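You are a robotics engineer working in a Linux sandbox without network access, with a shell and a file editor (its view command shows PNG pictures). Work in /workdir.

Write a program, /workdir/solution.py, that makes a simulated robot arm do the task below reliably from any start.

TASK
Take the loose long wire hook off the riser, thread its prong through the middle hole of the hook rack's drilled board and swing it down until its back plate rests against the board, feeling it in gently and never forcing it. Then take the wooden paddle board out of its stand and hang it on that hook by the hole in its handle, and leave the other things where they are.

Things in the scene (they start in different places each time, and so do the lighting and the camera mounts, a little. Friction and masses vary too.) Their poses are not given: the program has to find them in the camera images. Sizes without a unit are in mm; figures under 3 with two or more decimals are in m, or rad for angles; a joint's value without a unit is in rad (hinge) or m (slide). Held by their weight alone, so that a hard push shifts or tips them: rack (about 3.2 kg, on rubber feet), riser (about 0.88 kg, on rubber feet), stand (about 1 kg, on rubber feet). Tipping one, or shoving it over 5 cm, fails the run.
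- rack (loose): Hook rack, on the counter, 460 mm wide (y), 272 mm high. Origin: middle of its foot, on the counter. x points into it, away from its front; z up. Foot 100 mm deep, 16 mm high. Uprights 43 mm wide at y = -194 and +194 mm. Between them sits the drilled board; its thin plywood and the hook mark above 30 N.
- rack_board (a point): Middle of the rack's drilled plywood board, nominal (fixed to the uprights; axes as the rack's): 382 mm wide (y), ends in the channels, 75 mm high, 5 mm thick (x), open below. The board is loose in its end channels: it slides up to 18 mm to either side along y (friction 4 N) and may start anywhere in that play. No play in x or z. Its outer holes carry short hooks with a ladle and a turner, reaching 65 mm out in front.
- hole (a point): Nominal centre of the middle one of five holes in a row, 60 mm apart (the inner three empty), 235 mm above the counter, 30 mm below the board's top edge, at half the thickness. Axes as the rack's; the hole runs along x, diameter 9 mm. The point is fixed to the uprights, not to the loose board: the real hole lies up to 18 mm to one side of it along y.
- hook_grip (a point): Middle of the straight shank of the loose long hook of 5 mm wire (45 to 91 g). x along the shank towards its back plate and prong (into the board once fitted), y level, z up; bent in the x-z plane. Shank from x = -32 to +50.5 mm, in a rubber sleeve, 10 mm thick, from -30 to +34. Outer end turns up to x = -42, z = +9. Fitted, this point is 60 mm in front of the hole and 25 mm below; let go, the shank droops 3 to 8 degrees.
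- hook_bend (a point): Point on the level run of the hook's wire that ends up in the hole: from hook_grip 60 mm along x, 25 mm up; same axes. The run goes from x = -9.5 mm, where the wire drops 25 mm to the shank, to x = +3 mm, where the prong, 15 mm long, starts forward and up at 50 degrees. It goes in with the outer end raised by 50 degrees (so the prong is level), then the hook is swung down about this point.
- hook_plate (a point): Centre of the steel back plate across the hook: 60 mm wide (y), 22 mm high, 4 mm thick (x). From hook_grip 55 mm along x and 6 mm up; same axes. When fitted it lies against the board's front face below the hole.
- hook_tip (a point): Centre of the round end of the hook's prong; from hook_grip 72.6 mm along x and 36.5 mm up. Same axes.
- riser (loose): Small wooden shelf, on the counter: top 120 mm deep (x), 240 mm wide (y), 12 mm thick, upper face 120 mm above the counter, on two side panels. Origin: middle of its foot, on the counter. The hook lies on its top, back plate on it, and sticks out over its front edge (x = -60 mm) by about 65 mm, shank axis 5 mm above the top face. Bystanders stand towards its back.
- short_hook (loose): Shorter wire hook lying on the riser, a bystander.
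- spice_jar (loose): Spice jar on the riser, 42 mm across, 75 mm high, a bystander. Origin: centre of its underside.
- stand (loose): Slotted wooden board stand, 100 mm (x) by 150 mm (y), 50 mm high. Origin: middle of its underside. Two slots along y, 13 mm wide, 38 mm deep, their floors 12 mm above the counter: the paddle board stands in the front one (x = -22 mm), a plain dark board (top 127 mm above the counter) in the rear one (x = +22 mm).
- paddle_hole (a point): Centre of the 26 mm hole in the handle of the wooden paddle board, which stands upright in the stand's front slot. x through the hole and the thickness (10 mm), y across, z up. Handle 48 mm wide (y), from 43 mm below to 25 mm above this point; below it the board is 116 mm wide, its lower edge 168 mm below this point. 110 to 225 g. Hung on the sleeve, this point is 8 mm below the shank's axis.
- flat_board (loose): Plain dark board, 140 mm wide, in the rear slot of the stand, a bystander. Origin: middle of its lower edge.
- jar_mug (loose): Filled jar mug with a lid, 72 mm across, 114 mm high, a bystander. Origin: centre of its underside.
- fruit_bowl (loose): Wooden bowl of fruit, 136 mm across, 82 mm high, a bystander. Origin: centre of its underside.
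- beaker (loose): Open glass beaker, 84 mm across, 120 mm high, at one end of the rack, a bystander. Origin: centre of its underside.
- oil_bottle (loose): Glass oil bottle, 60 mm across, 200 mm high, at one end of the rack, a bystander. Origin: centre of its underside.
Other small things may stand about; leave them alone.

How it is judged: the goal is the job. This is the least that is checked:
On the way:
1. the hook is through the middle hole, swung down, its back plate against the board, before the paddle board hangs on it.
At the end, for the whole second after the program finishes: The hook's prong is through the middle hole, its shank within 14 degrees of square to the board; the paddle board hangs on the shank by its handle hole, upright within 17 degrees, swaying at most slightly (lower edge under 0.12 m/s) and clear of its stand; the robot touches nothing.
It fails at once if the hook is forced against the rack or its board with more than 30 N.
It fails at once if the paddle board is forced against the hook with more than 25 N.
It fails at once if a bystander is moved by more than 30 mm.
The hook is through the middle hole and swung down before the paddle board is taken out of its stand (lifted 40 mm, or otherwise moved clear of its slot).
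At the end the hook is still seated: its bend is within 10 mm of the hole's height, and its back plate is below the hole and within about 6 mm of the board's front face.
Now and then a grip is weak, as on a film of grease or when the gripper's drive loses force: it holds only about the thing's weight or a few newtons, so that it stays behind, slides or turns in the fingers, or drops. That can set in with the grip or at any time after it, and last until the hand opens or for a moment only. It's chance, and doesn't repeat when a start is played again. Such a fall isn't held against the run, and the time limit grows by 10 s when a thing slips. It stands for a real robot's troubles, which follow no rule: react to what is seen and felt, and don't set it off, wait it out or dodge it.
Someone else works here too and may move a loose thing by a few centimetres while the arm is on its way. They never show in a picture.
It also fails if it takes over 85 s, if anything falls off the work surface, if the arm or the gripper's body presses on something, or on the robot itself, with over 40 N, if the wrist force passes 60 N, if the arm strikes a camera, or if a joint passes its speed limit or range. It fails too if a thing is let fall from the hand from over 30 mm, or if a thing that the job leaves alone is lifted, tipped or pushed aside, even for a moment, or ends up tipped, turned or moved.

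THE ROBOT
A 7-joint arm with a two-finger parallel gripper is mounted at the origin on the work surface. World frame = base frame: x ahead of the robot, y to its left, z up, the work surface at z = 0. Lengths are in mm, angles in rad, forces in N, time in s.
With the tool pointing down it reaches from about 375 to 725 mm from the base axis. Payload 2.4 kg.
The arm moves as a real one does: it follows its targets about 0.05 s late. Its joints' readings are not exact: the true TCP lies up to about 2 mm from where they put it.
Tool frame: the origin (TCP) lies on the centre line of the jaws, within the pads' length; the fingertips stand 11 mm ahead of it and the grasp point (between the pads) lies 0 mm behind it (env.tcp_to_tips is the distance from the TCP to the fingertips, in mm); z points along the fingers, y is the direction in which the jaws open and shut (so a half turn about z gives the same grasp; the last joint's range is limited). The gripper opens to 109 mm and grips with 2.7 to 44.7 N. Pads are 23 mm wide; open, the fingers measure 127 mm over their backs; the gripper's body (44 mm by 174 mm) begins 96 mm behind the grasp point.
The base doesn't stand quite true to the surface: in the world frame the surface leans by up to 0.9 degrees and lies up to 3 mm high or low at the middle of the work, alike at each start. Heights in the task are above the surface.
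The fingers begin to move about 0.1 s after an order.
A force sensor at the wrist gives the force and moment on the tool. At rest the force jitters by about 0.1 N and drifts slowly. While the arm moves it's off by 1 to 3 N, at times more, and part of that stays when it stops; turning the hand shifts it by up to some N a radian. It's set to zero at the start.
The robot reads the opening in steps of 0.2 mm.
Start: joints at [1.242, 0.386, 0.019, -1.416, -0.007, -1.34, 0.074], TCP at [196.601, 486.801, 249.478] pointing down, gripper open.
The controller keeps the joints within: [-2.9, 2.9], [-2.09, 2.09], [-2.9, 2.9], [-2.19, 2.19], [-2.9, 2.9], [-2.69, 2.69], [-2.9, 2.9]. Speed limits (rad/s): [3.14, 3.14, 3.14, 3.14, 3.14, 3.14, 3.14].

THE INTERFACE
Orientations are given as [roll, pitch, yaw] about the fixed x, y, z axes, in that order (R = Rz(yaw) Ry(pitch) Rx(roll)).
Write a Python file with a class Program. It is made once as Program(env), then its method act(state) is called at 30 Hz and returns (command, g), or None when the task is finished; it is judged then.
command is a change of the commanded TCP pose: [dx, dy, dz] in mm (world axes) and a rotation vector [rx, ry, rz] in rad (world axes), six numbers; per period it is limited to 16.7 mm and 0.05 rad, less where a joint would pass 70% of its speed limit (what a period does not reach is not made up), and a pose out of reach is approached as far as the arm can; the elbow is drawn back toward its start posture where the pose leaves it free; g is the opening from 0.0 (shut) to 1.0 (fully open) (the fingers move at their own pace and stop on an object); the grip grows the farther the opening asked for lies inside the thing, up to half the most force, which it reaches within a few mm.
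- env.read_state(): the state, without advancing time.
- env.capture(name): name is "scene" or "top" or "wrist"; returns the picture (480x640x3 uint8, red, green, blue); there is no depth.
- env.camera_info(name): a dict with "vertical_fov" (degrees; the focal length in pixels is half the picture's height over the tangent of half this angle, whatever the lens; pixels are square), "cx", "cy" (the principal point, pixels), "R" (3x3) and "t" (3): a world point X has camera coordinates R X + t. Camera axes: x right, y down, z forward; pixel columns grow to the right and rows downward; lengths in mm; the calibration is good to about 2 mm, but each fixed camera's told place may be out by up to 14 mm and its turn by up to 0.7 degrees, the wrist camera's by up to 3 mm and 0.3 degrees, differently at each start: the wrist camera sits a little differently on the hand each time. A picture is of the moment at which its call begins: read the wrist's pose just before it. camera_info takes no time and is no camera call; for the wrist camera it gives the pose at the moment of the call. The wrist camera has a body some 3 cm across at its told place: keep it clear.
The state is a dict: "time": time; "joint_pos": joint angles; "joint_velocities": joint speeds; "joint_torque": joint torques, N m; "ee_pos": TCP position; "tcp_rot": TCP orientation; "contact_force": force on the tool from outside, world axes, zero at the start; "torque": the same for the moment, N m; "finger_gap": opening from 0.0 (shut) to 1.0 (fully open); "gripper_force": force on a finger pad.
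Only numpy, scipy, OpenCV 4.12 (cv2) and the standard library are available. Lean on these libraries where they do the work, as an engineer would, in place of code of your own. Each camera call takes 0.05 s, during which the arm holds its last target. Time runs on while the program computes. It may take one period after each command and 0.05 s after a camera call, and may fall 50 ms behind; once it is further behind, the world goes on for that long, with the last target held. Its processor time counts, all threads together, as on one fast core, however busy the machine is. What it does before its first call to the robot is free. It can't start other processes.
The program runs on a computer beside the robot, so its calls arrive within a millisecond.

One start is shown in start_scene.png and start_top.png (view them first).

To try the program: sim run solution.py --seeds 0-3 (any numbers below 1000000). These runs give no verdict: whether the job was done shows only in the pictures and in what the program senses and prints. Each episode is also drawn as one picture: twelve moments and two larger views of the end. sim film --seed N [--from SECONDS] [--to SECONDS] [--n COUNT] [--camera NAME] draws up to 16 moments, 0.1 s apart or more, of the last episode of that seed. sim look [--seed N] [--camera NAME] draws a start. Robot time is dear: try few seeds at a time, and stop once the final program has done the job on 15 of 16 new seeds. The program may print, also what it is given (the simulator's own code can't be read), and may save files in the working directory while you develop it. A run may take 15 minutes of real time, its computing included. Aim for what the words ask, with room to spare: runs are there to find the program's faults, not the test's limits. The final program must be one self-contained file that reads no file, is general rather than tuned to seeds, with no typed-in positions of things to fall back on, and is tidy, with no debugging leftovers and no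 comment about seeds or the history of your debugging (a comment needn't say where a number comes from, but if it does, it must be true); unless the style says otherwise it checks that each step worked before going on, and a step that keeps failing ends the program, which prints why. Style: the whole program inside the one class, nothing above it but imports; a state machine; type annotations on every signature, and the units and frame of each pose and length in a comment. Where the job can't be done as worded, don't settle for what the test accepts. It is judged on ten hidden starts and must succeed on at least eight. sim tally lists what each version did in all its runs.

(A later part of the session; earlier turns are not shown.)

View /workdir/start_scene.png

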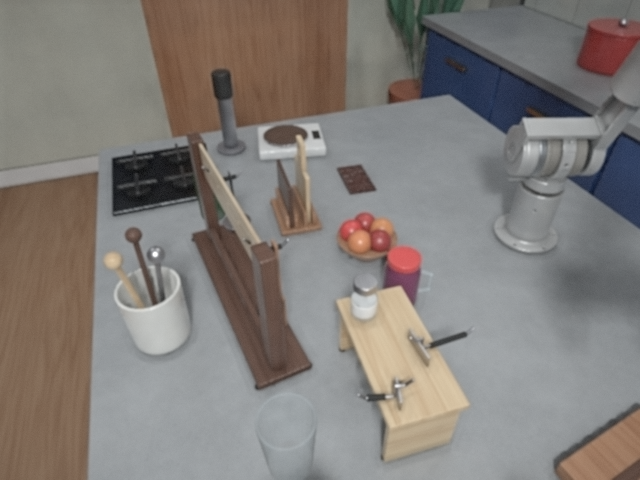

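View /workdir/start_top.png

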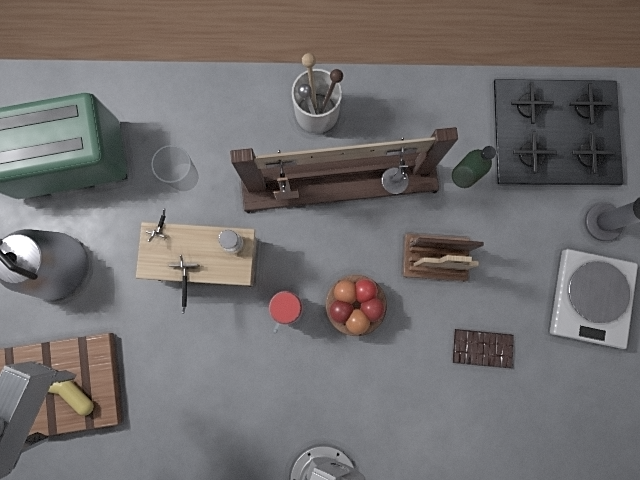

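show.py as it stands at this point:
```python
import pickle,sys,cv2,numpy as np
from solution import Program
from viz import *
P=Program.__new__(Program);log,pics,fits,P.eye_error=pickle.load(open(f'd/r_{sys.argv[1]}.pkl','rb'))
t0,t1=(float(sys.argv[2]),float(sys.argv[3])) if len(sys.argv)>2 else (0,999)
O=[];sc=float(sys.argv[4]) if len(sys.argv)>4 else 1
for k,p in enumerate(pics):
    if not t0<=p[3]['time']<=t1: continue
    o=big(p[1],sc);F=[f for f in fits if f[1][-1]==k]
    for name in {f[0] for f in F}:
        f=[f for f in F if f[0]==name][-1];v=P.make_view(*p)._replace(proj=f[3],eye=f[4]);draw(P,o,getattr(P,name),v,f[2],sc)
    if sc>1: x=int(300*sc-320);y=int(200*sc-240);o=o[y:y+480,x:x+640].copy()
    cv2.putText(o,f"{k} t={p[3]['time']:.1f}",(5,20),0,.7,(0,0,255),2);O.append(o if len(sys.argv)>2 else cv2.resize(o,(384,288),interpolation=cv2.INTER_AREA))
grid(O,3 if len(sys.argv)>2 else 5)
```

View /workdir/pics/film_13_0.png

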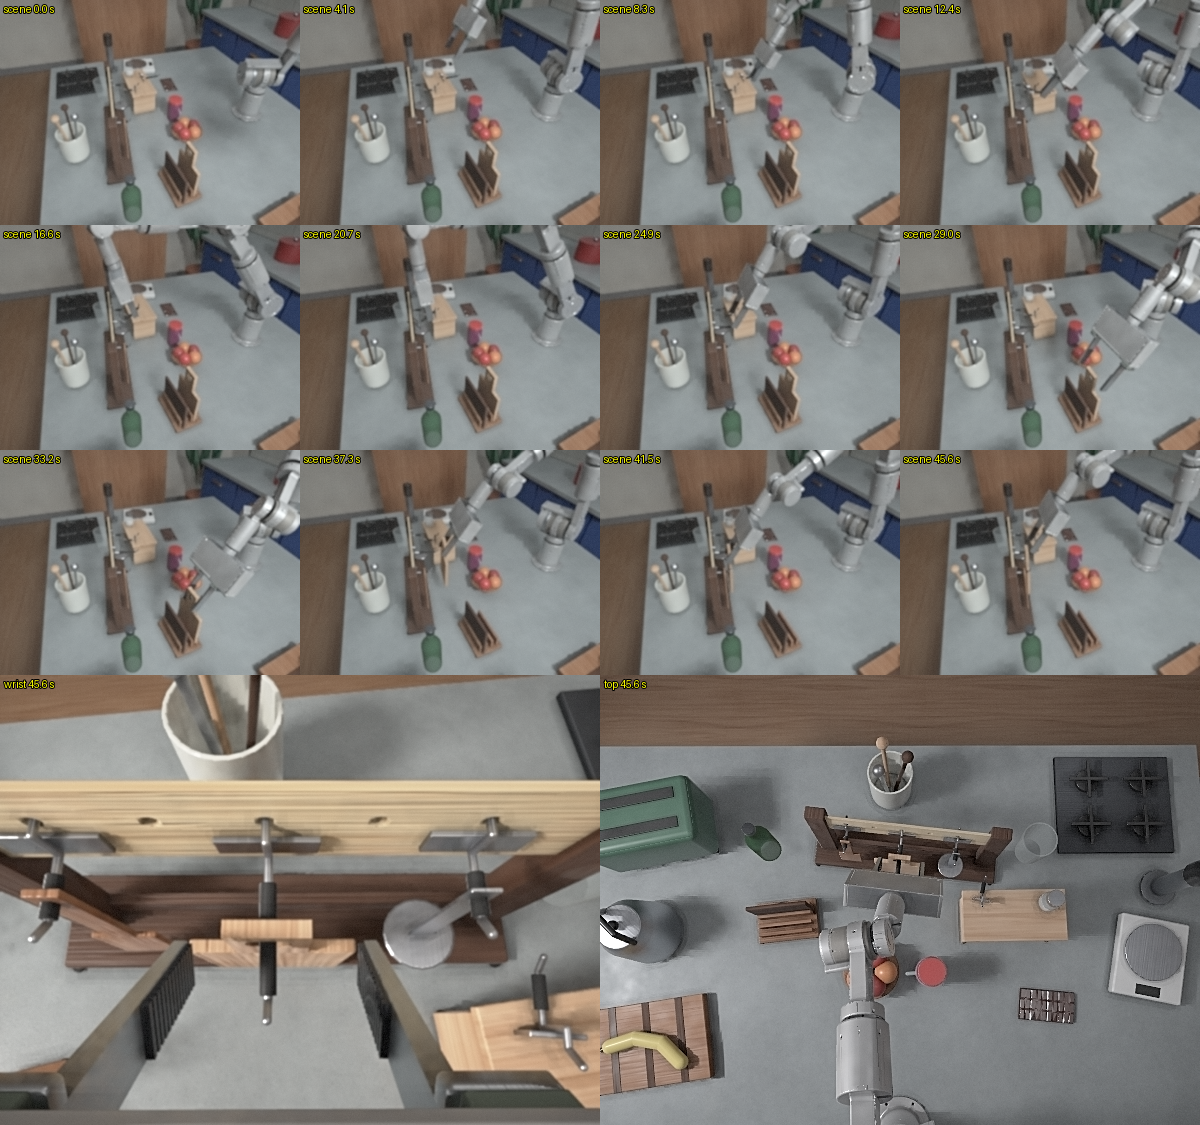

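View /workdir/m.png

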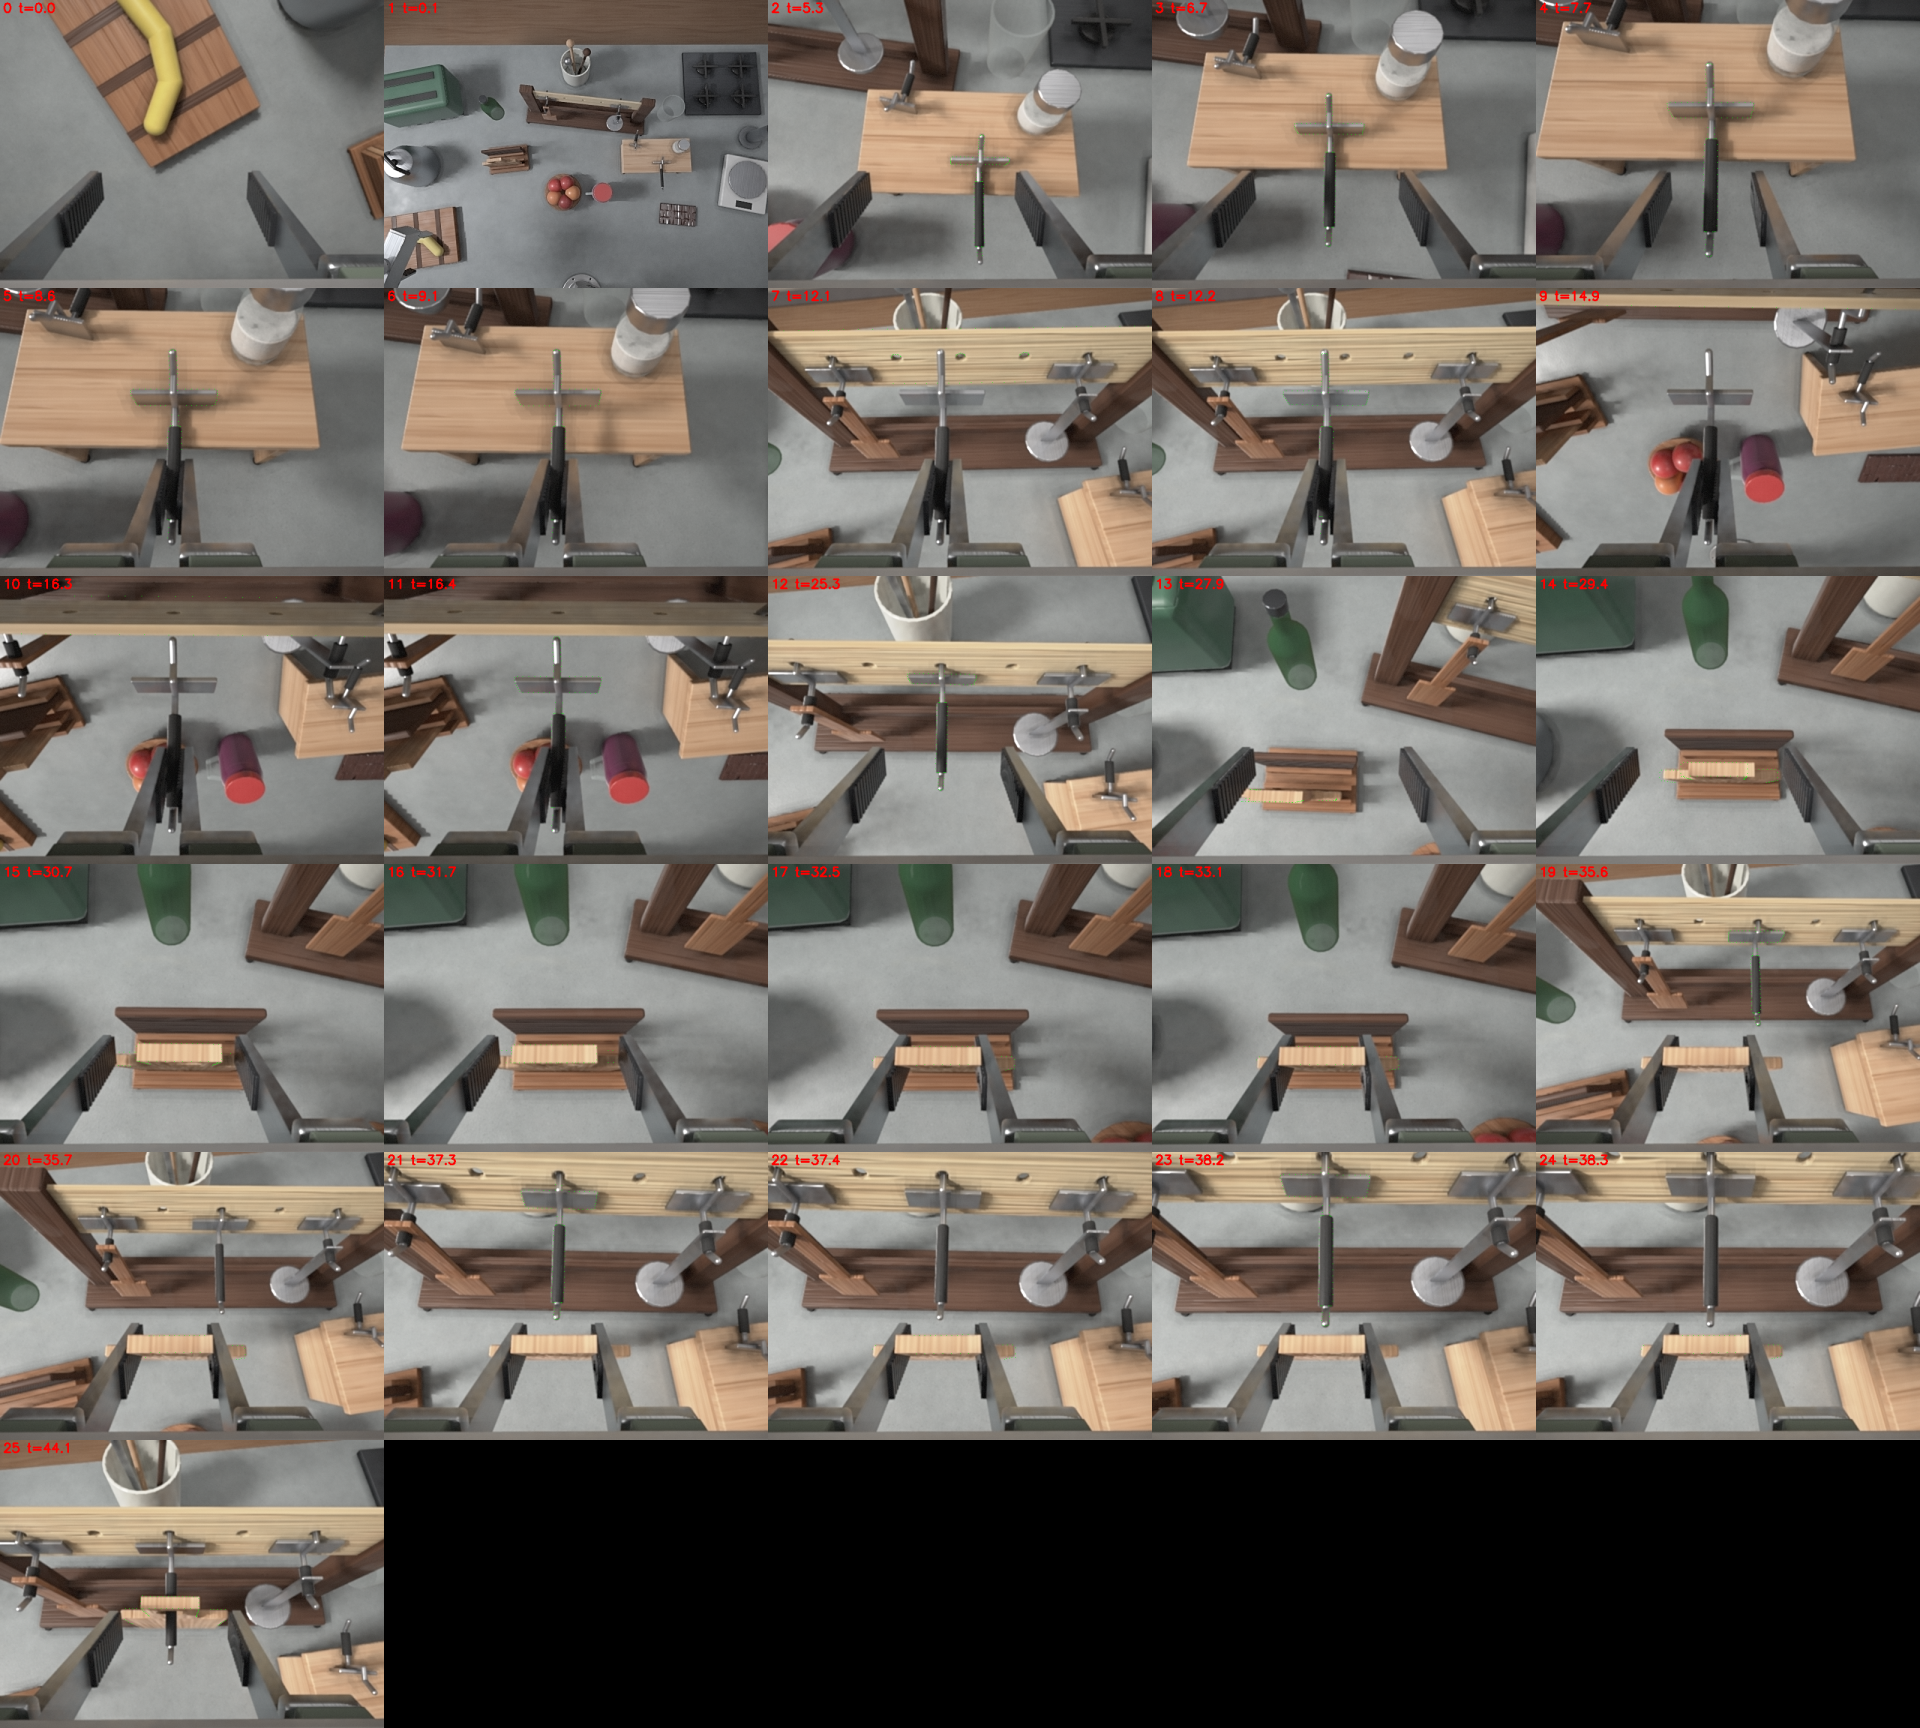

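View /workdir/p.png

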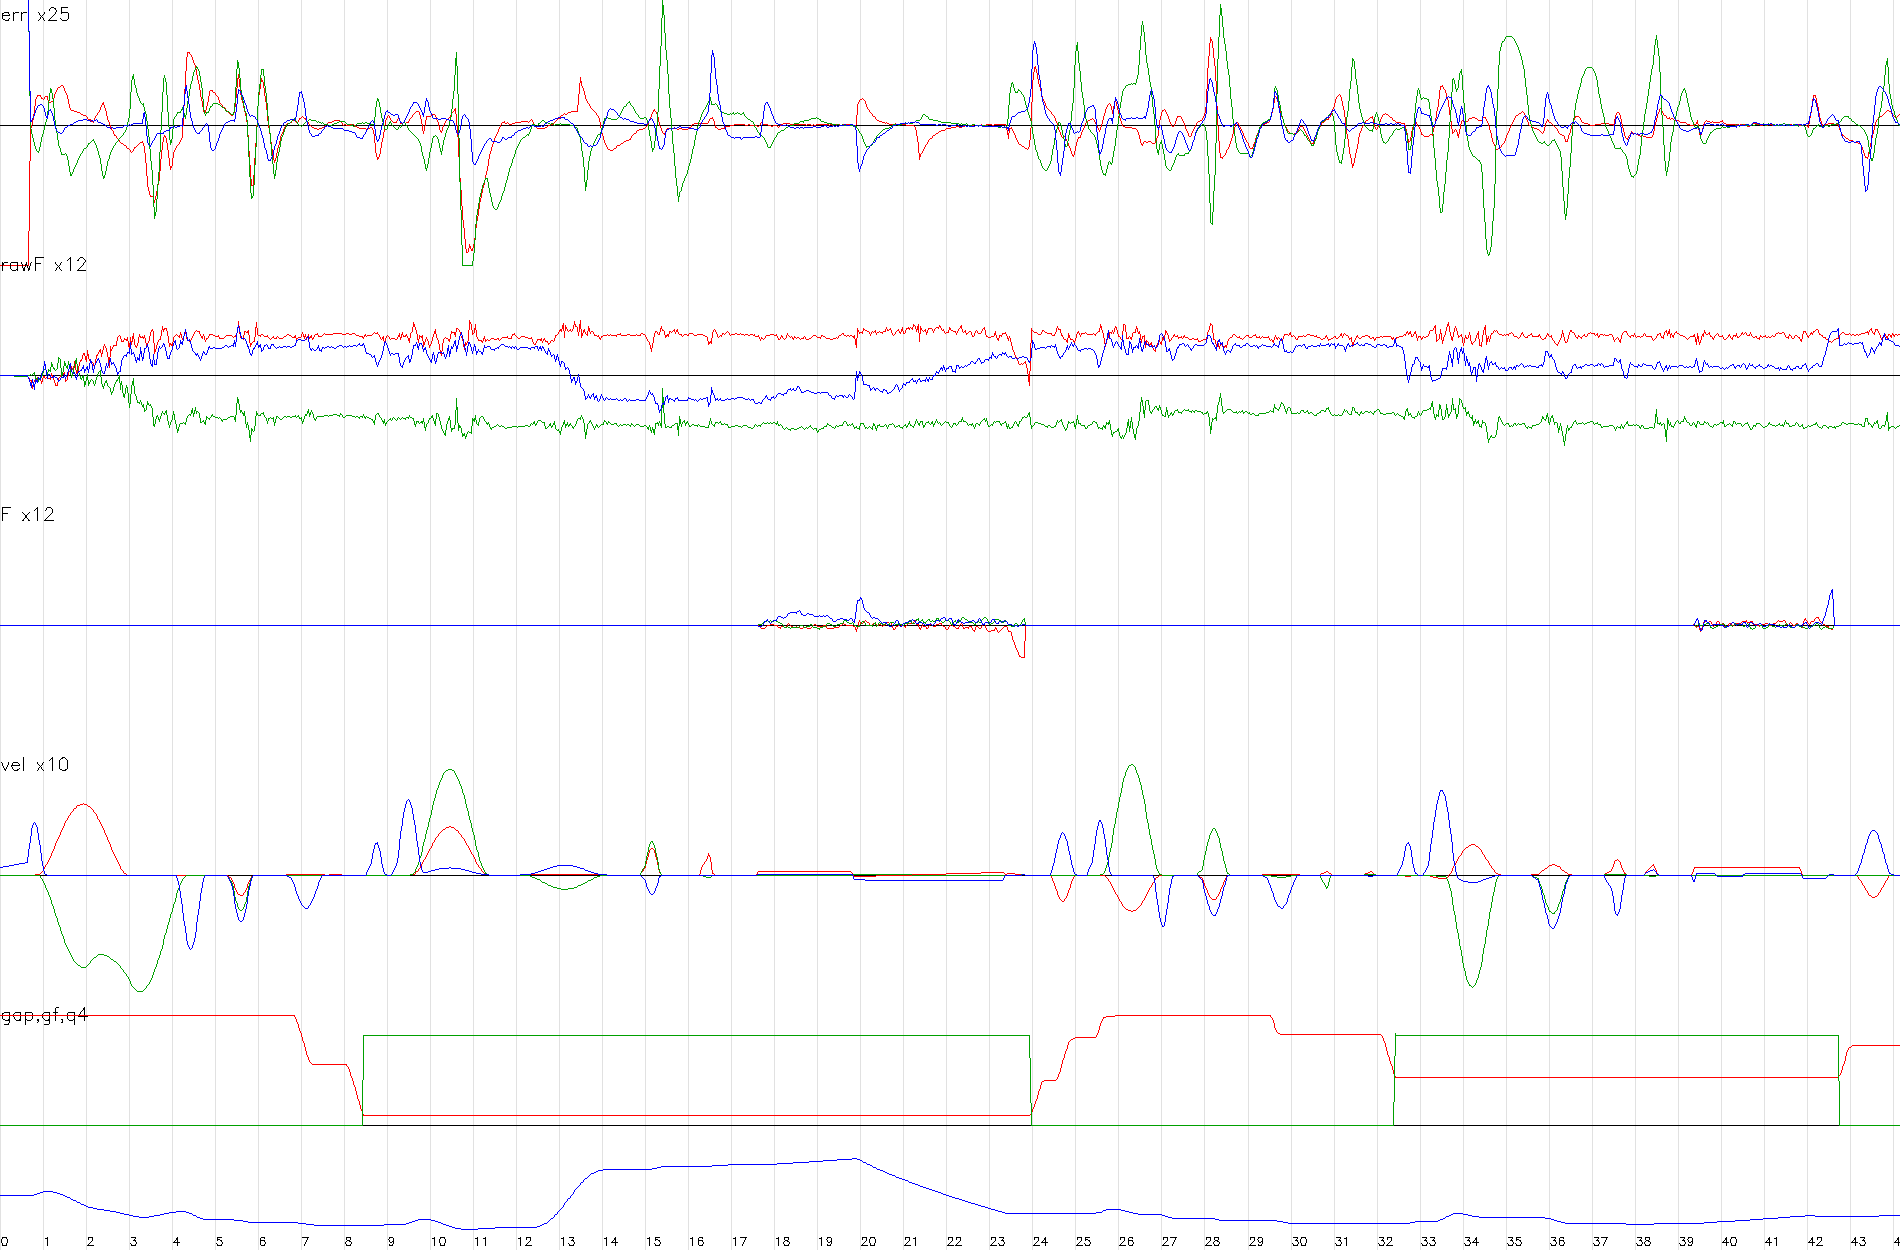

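```bash
cd /workdir; sed -i 's/y=int(200\*sc-240)/y=int(float(sys.argv[5])*sc-240)/' show.py; python3 show.py 58303 27 36 2.2 320; sim run dev.py --seeds 1-4
```

View /workdir/m.png

```text
seed 1: ran (31.67 s, 0.45 s of it while the program computed)
  peaks (forces smoothed over 0.04 s; joint_speed as a share of its limit): {'wrist_N': 8.02, 'joint_speed': 0.56}
  printed:
    key 348040
      3.9 s:   locate hook_model [391.8 281.  121.7   0.7  -0.6  -0.5] n=1 sup=[0.8]
      4.8 s:   locate hook_model [392.  280.8 121.8   0.5  -0.7  -0.5] n=2 sup=[0.86, 0.8]
      5.8 s:   locate hook_model [392.1 280.5 122.9   0.5   0.2  -0.5] n=3 sup=[0.85, 0.88, 0.78]
      6.7 s:   held [  2.8  -0.    1.4 179.6 -30.6   0.3] slip=[ 0.2  0.   0.  -0.7  0.4 -0.2] gap=9.4 gf=22.3
      7.3 s:   held [  2.8  -0.1   1.5 179.5 -29.6   0.5] slip=[ 0.1  0.1 -0.1  0.  -1.  -0.2] gap=9.4 gf=22.3
      9.9 s:   locate board_model [667.9  28.8 229.4  -0.4   0.    5.2] n=1 sup=[0.56]
      9.9 s:   held [  2.8  -0.4   1.7 178.9 -29.9   0.9] slip=[ 0.1  0.3 -0.1 -0.4  0.3 -0.3] gap=9.4 gf=22.3
     14.4 s:   held [ -0.4  -0.5  11.2 179.7 -24.6   0.5] slip=[ 1.9  0.3 -9.8  0.6 -5.3  0.2] gap=9.4 gf=22.3
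     17.9 s:   feel done=1.00 give=[0.   1.65 0.82] peak=2.3 F=[0.83 1.8  1.25] frame=[668.8  29.3 228.8   0.    0.    3.9]
     21.5 s:   feel done=1.00 give=[-3.9   3.86  3.09] peak=5.6 F=[-3.53  0.7   0.48] frame=[668.8  29.3 228.8   0.    0.    3.9]
     21.6 s:   feel done=-0.04 give=[-3.9   3.95  3.13] peak=3.7 F=[-3.82  0.6   0.16] frame=[668.8  29.3 228.8   0.    0.    3.9]
     23.1 s:   locate fitted_hook_model [604.5  26.5 197.5  -0.2  -5.9   5.4] n=1 sup=[0.83]
     25.8 s:   locate paddle_model [ 466.3 -225.7  183.4   -0.1   -1.4   -0.3] n=1 sup=[0.53]
     27.3 s:   locate paddle_model [ 466.5 -251.8  179.8   -0.    -1.4   -1.8] n=1 sup=[0.87]
     29.0 s:   locate paddle_model [ 465.9 -251.2  177.5   -0.1   -0.2   -3.3] n=2 sup=[0.62, 0.8]
     30.1 s:   locate paddle_model [ 466.8 -249.7  171.8    0.4   -0.9   -2.6] n=3 sup=[0.78, 0.66, 0.77]
     30.4 s: giving up: no paddle
seed 2: ran (43.74 s, 0.42 s of it while the program computed)
  peaks (forces smoothed over 0.04 s; joint_speed as a share of its limit): {'wrist_N': 6.41, 'joint_speed': 0.6}
  printed:
    key 85191
      3.9 s:   locate hook_model [409.6 287.7 121.9  -0.2   1.1  -2.2] n=1 sup=[0.92]
      4.7 s:   locate hook_model [409.4 286.8 121.8   0.4  -0.1  -1.9] n=2 sup=[0.8, 0.9]
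      5.8 s:   locate hook_model [409.5 286.4 121.8   0.1  -0.5  -2. ] n=3 sup=[0.7, 0.94, 0.87]
      6.6 s:   held [  2.9   0.3   1.  179.1 -29.8   0.5] slip=[ 0.2 -0.3 -0.2 -0.7  0.3 -0.4] gap=9.4 gf=22.4
      7.2 s:   held [  2.7   0.2   1.4 179.2 -28.7   0.5] slip=[ 0.   0.1 -0.4  0.  -1.2 -0.1] gap=9.4 gf=22.3
     10.0 s:   locate board_model [656.1 -11.8 231.8   0.3  -0.9  -6. ] n=1 sup=[0.97]
     10.0 s:   held [  2.8   0.5   1.1 179.7 -28.5   0.2] slip=[-0.1 -0.2  0.2  0.4 -0.2  0.3] gap=9.4 gf=22.3
     14.6 s:   held [   3.1    0.     1.3 -179.2  -29.3    0.1] slip=[0.4 0.4 0.  1.1 0.8 0. ] gap=9.4 gf=22.4
     18.1 s:   feel done=1.00 give=[0. 0. 0.] peak=0.8 F=[ 0.06 -0.04 -0.04] frame=[655.1 -11.6 233.    0.    0.   -6. ]
     21.7 s:   feel done=1.00 give=[ 0.04 -0.01  0.2 ] peak=2.5 F=[-0.37 -0.19  0.21] frame=[655.1 -11.6 233.    0.    0.   -6. ]
     22.3 s:   feel done=0.41 give=[-0.04 -0.08  0.24] peak=4.8 F=[-5.31 -0.59  0.77] frame=[655.1 -11.6 233.    0.    0.   -6. ]
     23.7 s:   locate fitted_hook_model [596.1  -5.6 195.7  -0.1  -6.2  -6.2] n=1 sup=[0.9]
     26.5 s:   locate paddle_model [ 472.8 -276.5  180.2   -0.     0.3   -0.4] n=1 sup=[0.95]
     28.2 s:   locate paddle_model [ 472.9 -276.5  181.2   -0.1    0.2   -1.1] n=2 sup=[0.9, 0.66]
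     29.2 s:   locate paddle_model [ 472.8 -276.7  181.6    0.7    0.2   -1.2] n=3 sup=[0.83, 0.68, 0.6]
     30.0 s:   held [   4.8    0.2  -12.8 -179.1  -30.6   -0.1] slip=[-0.3 -0.2 -0.1  0.1  0.4  0. ] gap=47.9 gf=22.3
     30.6 s:   held [   4.8    0.3  -12.8 -179.   -30.6   -0.1] slip=[ 0.  -0.2 -0.   0.1 -0.  -0. ] gap=47.9 gf=22.3
     33.4 s:   locate fitted_hook_model [597.5  -5.1 195.8  -0.9  -1.5  -5.9] n=1 sup=[0.83]
     33.4 s:   held [   4.5    0.6  -12.6 -179.7  -31.     0.4] slip=[-0.2 -0.2 -0.4 -0.4  0.4 -0.4] gap=47.9 gf=22.3
     35.1 s:   locate fitted_hook_model [597.7  -6.4 196.9   0.6   1.5  -5.5] n=2 sup=[0.72, 0.76]
     35.1 s:   held [   4.4    0.5  -12.2 -179.4  -30.7    0. ] slip=[ 0.1  0.  -0.3  0.  -0.4  0.3] gap=47.9 gf=22.3
     36.1 s:   locate fitted_hook_model [595.8  -6.7 200.7   0.1   2.3  -5.5] n=3 sup=[0.66, 0.79, 0.84]
     36.1 s:   held [   4.3    0.6  -11.9 -179.4  -30.4   -0.1] slip=[ 0.1 -0.1 -0.4 -0.  -0.2  0.1] gap=47.9 gf=22.3
     39.7 s:   feel done=1.00 give=[0. 0. 0.] peak=0.7 F=[ 0.03 -0.24 -0.03] frame=[595.8  -6.7 200.7   0.    0.   -5.6]
     40.8 s:   feel done=0.80 give=[0.   0.01 0.  ] peak=2.9 F=[-0.99  0.03  2.79] frame=[595.8  -6.7 200.7   0.    0.   -5.6]
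     42.4 s:   locate paddle_model [597.5  -2.8 194.1  -0.2  -1.2  -6.2] n=1 sup=[0.58]
     42.4 s: done
seed 3: ran (39.0 s, 0.43 s of it while the program computed)
  peaks (forces smoothed over 0.04 s; joint_speed as a share of its limit): {'wrist_N': 7.5, 'joint_speed': 0.6}; upsets: ['rack was moved 25 mm at 10.5 s']
  printed:
    key 79661
      5.3 s:   locate hook_model [ 404.6 -248.4  122.9    0.8    0.6    6. ] n=1 sup=[0.9]
      6.6 s:   locate hook_model [ 404.7 -248.6  123.2    0.6    0.8    6. ] n=2 sup=[0.9, 0.87]
      7.8 s:   locate hook_model [ 404.8 -248.7  123.5    0.7   -0.4    5.9] n=3 sup=[0.88, 0.89, 0.83]
      8.7 s:   held [  3.7  -0.2   0.3 179.6 -29.7   0.4] slip=[ 0.1  0.2  0.1 -0.7  0.2 -0.5] gap=9.4 gf=22.3
      9.2 s:   held [  3.7  -0.4   0.4 179.6 -28.4   0.7] slip=[ 0.1  0.2 -0.1  0.1 -1.3 -0.2] gap=9.4 gf=22.3
     11.9 s:   locate board_model [637.4 -12.5 232.8   0.5  -1.5   1. ] n=1 sup=[0.89]
     11.9 s:   held [   3.3   -0.2    1.  -179.9  -27.6    0.4] slip=[-0.1 -0.2 -0.8  0.4 -0.8  0.3] gap=9.4 gf=22.3
     16.2 s:   held [   3.5   -0.2    1.  -179.   -27.8    0.1] slip=[ 0.2 -0.   0.2  0.7  0.2  0.2] gap=9.4 gf=22.3
     19.8 s:   feel done=1.00 give=[ 0.   -0.02  0.38] peak=1.7 F=[ 0.02 -0.46  1.27] frame=[637.2 -12.4 233.2   0.    0.    0.8]
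     23.3 s:   feel done=1.00 give=[ 0.02 -0.13  0.88] peak=3.1 F=[-0.41  0.08 -0.01] frame=[637.2 -12.4 233.2   0.    0.    0.8]
     23.6 s:   feel done=0.09 give=[-0.02 -0.11  0.78] peak=4.2 F=[-4.43  0.23 -0.78] frame=[637.2 -12.4 233.2   0.    0.    0.8]
     25.0 s:   locate fitted_hook_model [576.8 -13.2 196.6   0.7  -6.    0.9] n=1 sup=[0.88]
     27.1 s:   locate paddle_model [456.2 271.5 177.5   0.2   0.5  -1.5] n=1 sup=[0.91]
     28.3 s:   locate paddle_model [456.  268.3 176.7   1.1   0.9  -1.1] n=2 sup=[0.81, 0.68]
     29.7 s:   locate paddle_model [456.1 267.9 177.4   1.3   0.9  -1. ] n=3 sup=[0.81, 0.69, 0.66]
     30.5 s:   held [   5.2    0.4  -13.1 -179.   -31.    -0.3] slip=[ 0.  -0.4  0.1 -0.4  0.   0.2] gap=47.9 gf=22.3
     31.1 s:   held [   5.1    0.2  -12.8 -178.9  -31.    -0.2] slip=[-0.   0.1 -0.3  0.1  0.1 -0.1] gap=47.9 gf=22.3
     33.7 s:   locate fitted_hook_model [576.2 -13.2 199.3  -1.8   0.3  -0.2] n=1 sup=[0.81]
     33.7 s:   held [   4.9    0.1  -12.8 -179.2  -31.4    0.3] slip=[-0.1  0.1 -0.2 -0.1  0.4 -0.5] gap=47.9 gf=22.3
     34.9 s:   locate fitted_hook_model [575.9 -13.6 202.3   0.    2.5   0.6] n=2 sup=[0.85, 0.81]
     34.9 s:   held [   4.5   -0.   -12.2 -179.2  -31.6    0.4] slip=[-0.   0.1 -0.6  0.1  0.1 -0.1] gap=47.9 gf=22.3
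     35.7 s:   locate fitted_hook_model [576.3 -13.8 201.4   0.2   2.2   0.8] n=3 sup=[0.85, 0.81, 0.77]
     35.7 s:   held [   4.4   -0.1  -11.8 -179.   -31.4    0.2] slip=[ 0.2  0.1 -0.4  0.  -0.2  0.2] gap=47.9 gf=22.3
     37.7 s:   feel done=0.34 give=[0.   0.1  0.21] peak=7.1 F=[-6.15 -0.13 -0.72] frame=[576.3 -13.8 201.4   0.    0.    0.8]
     37.7 s: giving up: paddle stuck
seed 4: ran (45.14 s, 0.41 s of it while the program computed)
  peaks (forces smoothed over 0.04 s; joint_speed as a share of its limit): {'wrist_N': 5.92, 'joint_speed': 0.72}
  printed:
    key 193409
      5.3 s:   locate hook_model [ 407.4 -275.4  123.6    0.3   -0.5   12.3] n=1 sup=[0.92]
      6.7 s:   locate hook_model [ 407.6 -275.4  124.7    0.6    0.6   12.2] n=2 sup=[0.91, 0.9]
      7.7 s:   locate hook_model [ 407.7 -275.6  124.9    0.3    1.2   12.2] n=3 sup=[0.9, 0.93, 0.85]
      8.6 s:   held [   3.3   -0.1    0.3 -179.9  -31.6   -0. ] slip=[ 0.   0.1  0.7 -0.3  0.4 -0. ] gap=9.4 gf=22.3
      9.1 s:   held [   2.8   -0.4    1.3 -179.8  -28.8    0.3] slip=[ 0.1  0.3 -1.1  0.3 -2.8 -0.3] gap=9.4 gf=22.3
     12.3 s:   locate board_model [680.5   6.1 231.9  -0.2  -0.9  -6.2] n=1 sup=[0.85]
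     12.3 s:   held [  2.7   0.3   1.4 178.6 -30.7   0.3] slip=[ 0.  -0.7 -0.2 -1.6  1.8  0.1] gap=9.4 gf=22.3
     16.5 s:   held [   2.7   -0.3    2.2 -179.   -28.4   -0.1] slip=[ 0.4  0.6 -0.7  2.2 -2.2  0.3] gap=9.4 gf=22.3
     19.8 s:   feel done=1.00 give=[ 0.   -0.    0.01] peak=1.3 F=[-0.3  -0.12 -0.09] frame=[679.7   6.2 232.7   0.    0.   -5.9]
     23.3 s:   feel done=1.00 give=[ 0.01 -0.08  0.36] peak=3.0 F=[-0.17 -0.1   0.01] frame=[679.7   6.2 232.7   0.    0.   -5.9]
     23.7 s:   feel done=0.26 give=[-0.01 -0.04  0.32] peak=3.1 F=[-3.08  0.31 -0.02] frame=[679.7   6.2 232.7   0.    0.   -5.9]
     25.1 s:   locate fitted_hook_model [619.9  11.  195.5  -1.8  -6.9  -5.9] n=1 sup=[0.94]
     27.7 s:   locate paddle_model [467.1 291.3 181.9   0.1  -0.8  -0.7] n=1 sup=[0.59]
     28.9 s:   locate paddle_model [467.  283.4 177.5   0.1   0.2  -2. ] n=1 sup=[0.64]
     30.4 s:   locate paddle_model [467.1 283.5 177.1   0.1   0.2  -2. ] n=2 sup=[0.67, 0.63]
     31.4 s:   locate paddle_model [467.6 283.5 176.8   0.4  -0.8  -1.1] n=3 sup=[0.62, 0.6, 0.64]
     32.2 s:   held [   5.     0.2  -13.5 -179.6  -30.8    0.2] slip=[-0.6 -0.2  0.4  0.2  1.6 -0.3] gap=47.9 gf=22.3
     32.8 s:   held [   4.8    0.2  -13.2 -179.3  -31.     0. ] slip=[-0.  -0.  -0.3  0.2  0.2  0.1] gap=47.9 gf=22.3
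     35.4 s:   locate fitted_hook_model [620.3  10.6 196.2  -3.2  -0.8  -6.6] n=1 sup=[0.9]
     35.4 s:   held [   4.4    0.   -13.2 -179.3  -31.7    0.4] slip=[-0.4  0.1 -0.2  0.2  0.7 -0.4] gap=47.9 gf=22.3
     36.4 s:   locate fitted_hook_model [619.6  10.6 199.5  -2.    1.2  -6.1] n=2 sup=[0.91, 0.83]
     36.4 s:   held [   4.2    0.   -13.  -179.2  -31.7    0.3] slip=[-0.   0.  -0.3  0.   0.   0.1] gap=47.9 gf=22.3
     37.2 s:   locate fitted_hook_model [619.5  10.4 200.3  -1.9   1.6  -5.8] n=3 sup=[0.82, 0.85, 0.79]
     37.2 s:   held [   4.2   -0.1  -12.8 -179.1  -31.7    0.3] slip=[ 0.   0.1 -0.1  0.1 -0.   0. ] gap=47.9 gf=22.3
     41.0 s:   feel done=1.00 give=[ 0.    0.06 -0.02] peak=5.6 F=[ 0.15  0.31 -0.18] frame=[619.5  10.4 200.3   0.    0.   -5.7]
     42.3 s:   feel done=0.96 give=[0.   0.07 0.02] peak=2.8 F=[-0.93  0.15  2.79] frame=[619.5  10.4 200.3   0.    0.   -5.7]
     43.8 s:   locate paddle_model [621.9  11.3 189.   -0.3  -1.4  -5.4] n=1 sup=[0.8]
     43.8 s: done
seed 1 drawn, picture: /workdir/pics/film_17_1.png
seed 2 drawn, picture: /workdir/pics/film_17_2.png
seed 3 drawn, picture: /workdir/pics/film_17_3.png
seed 4 drawn, picture: /workdir/pics/film_17_4.png
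4 run
```

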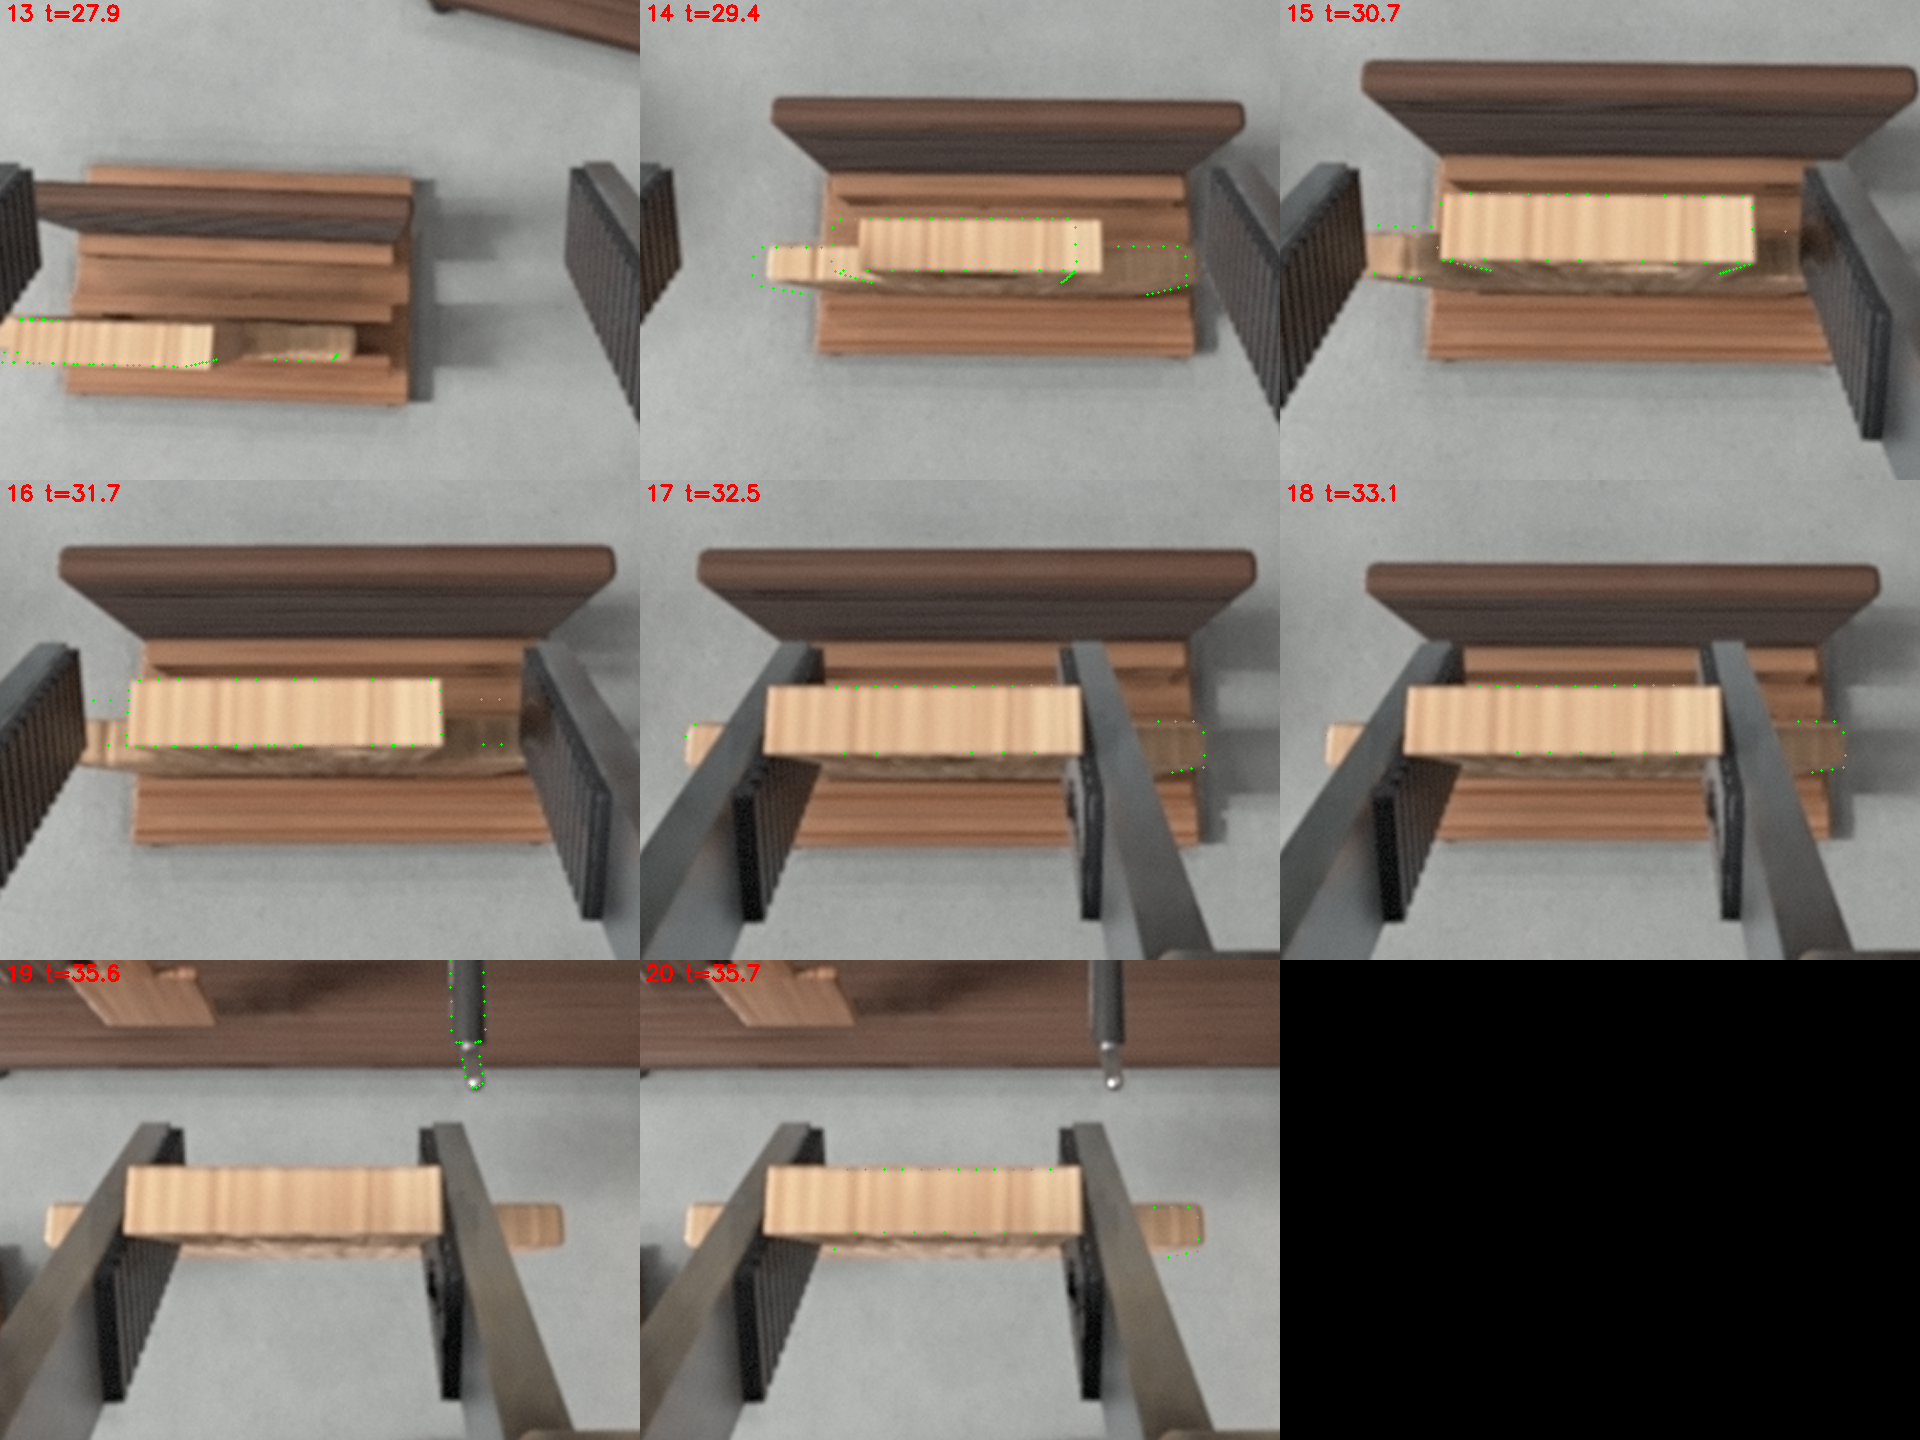

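```bash
cd /workdir; python3 show.py 79661 24.5 25.5 2 200; cp m.png a.png;  python3 show.py 79661 33 36 2 160; cp m.png b.png; python3 show.py 348040 9 15 1.6 160; python3 -c "
import cv2,numpy as np
cv2.imwrite('m.png',np.vstack([cv2.imread(f) for f in ('a.png','b.png')]+[cv2.imread('m.png')]))"
```

View /workdir/m.png

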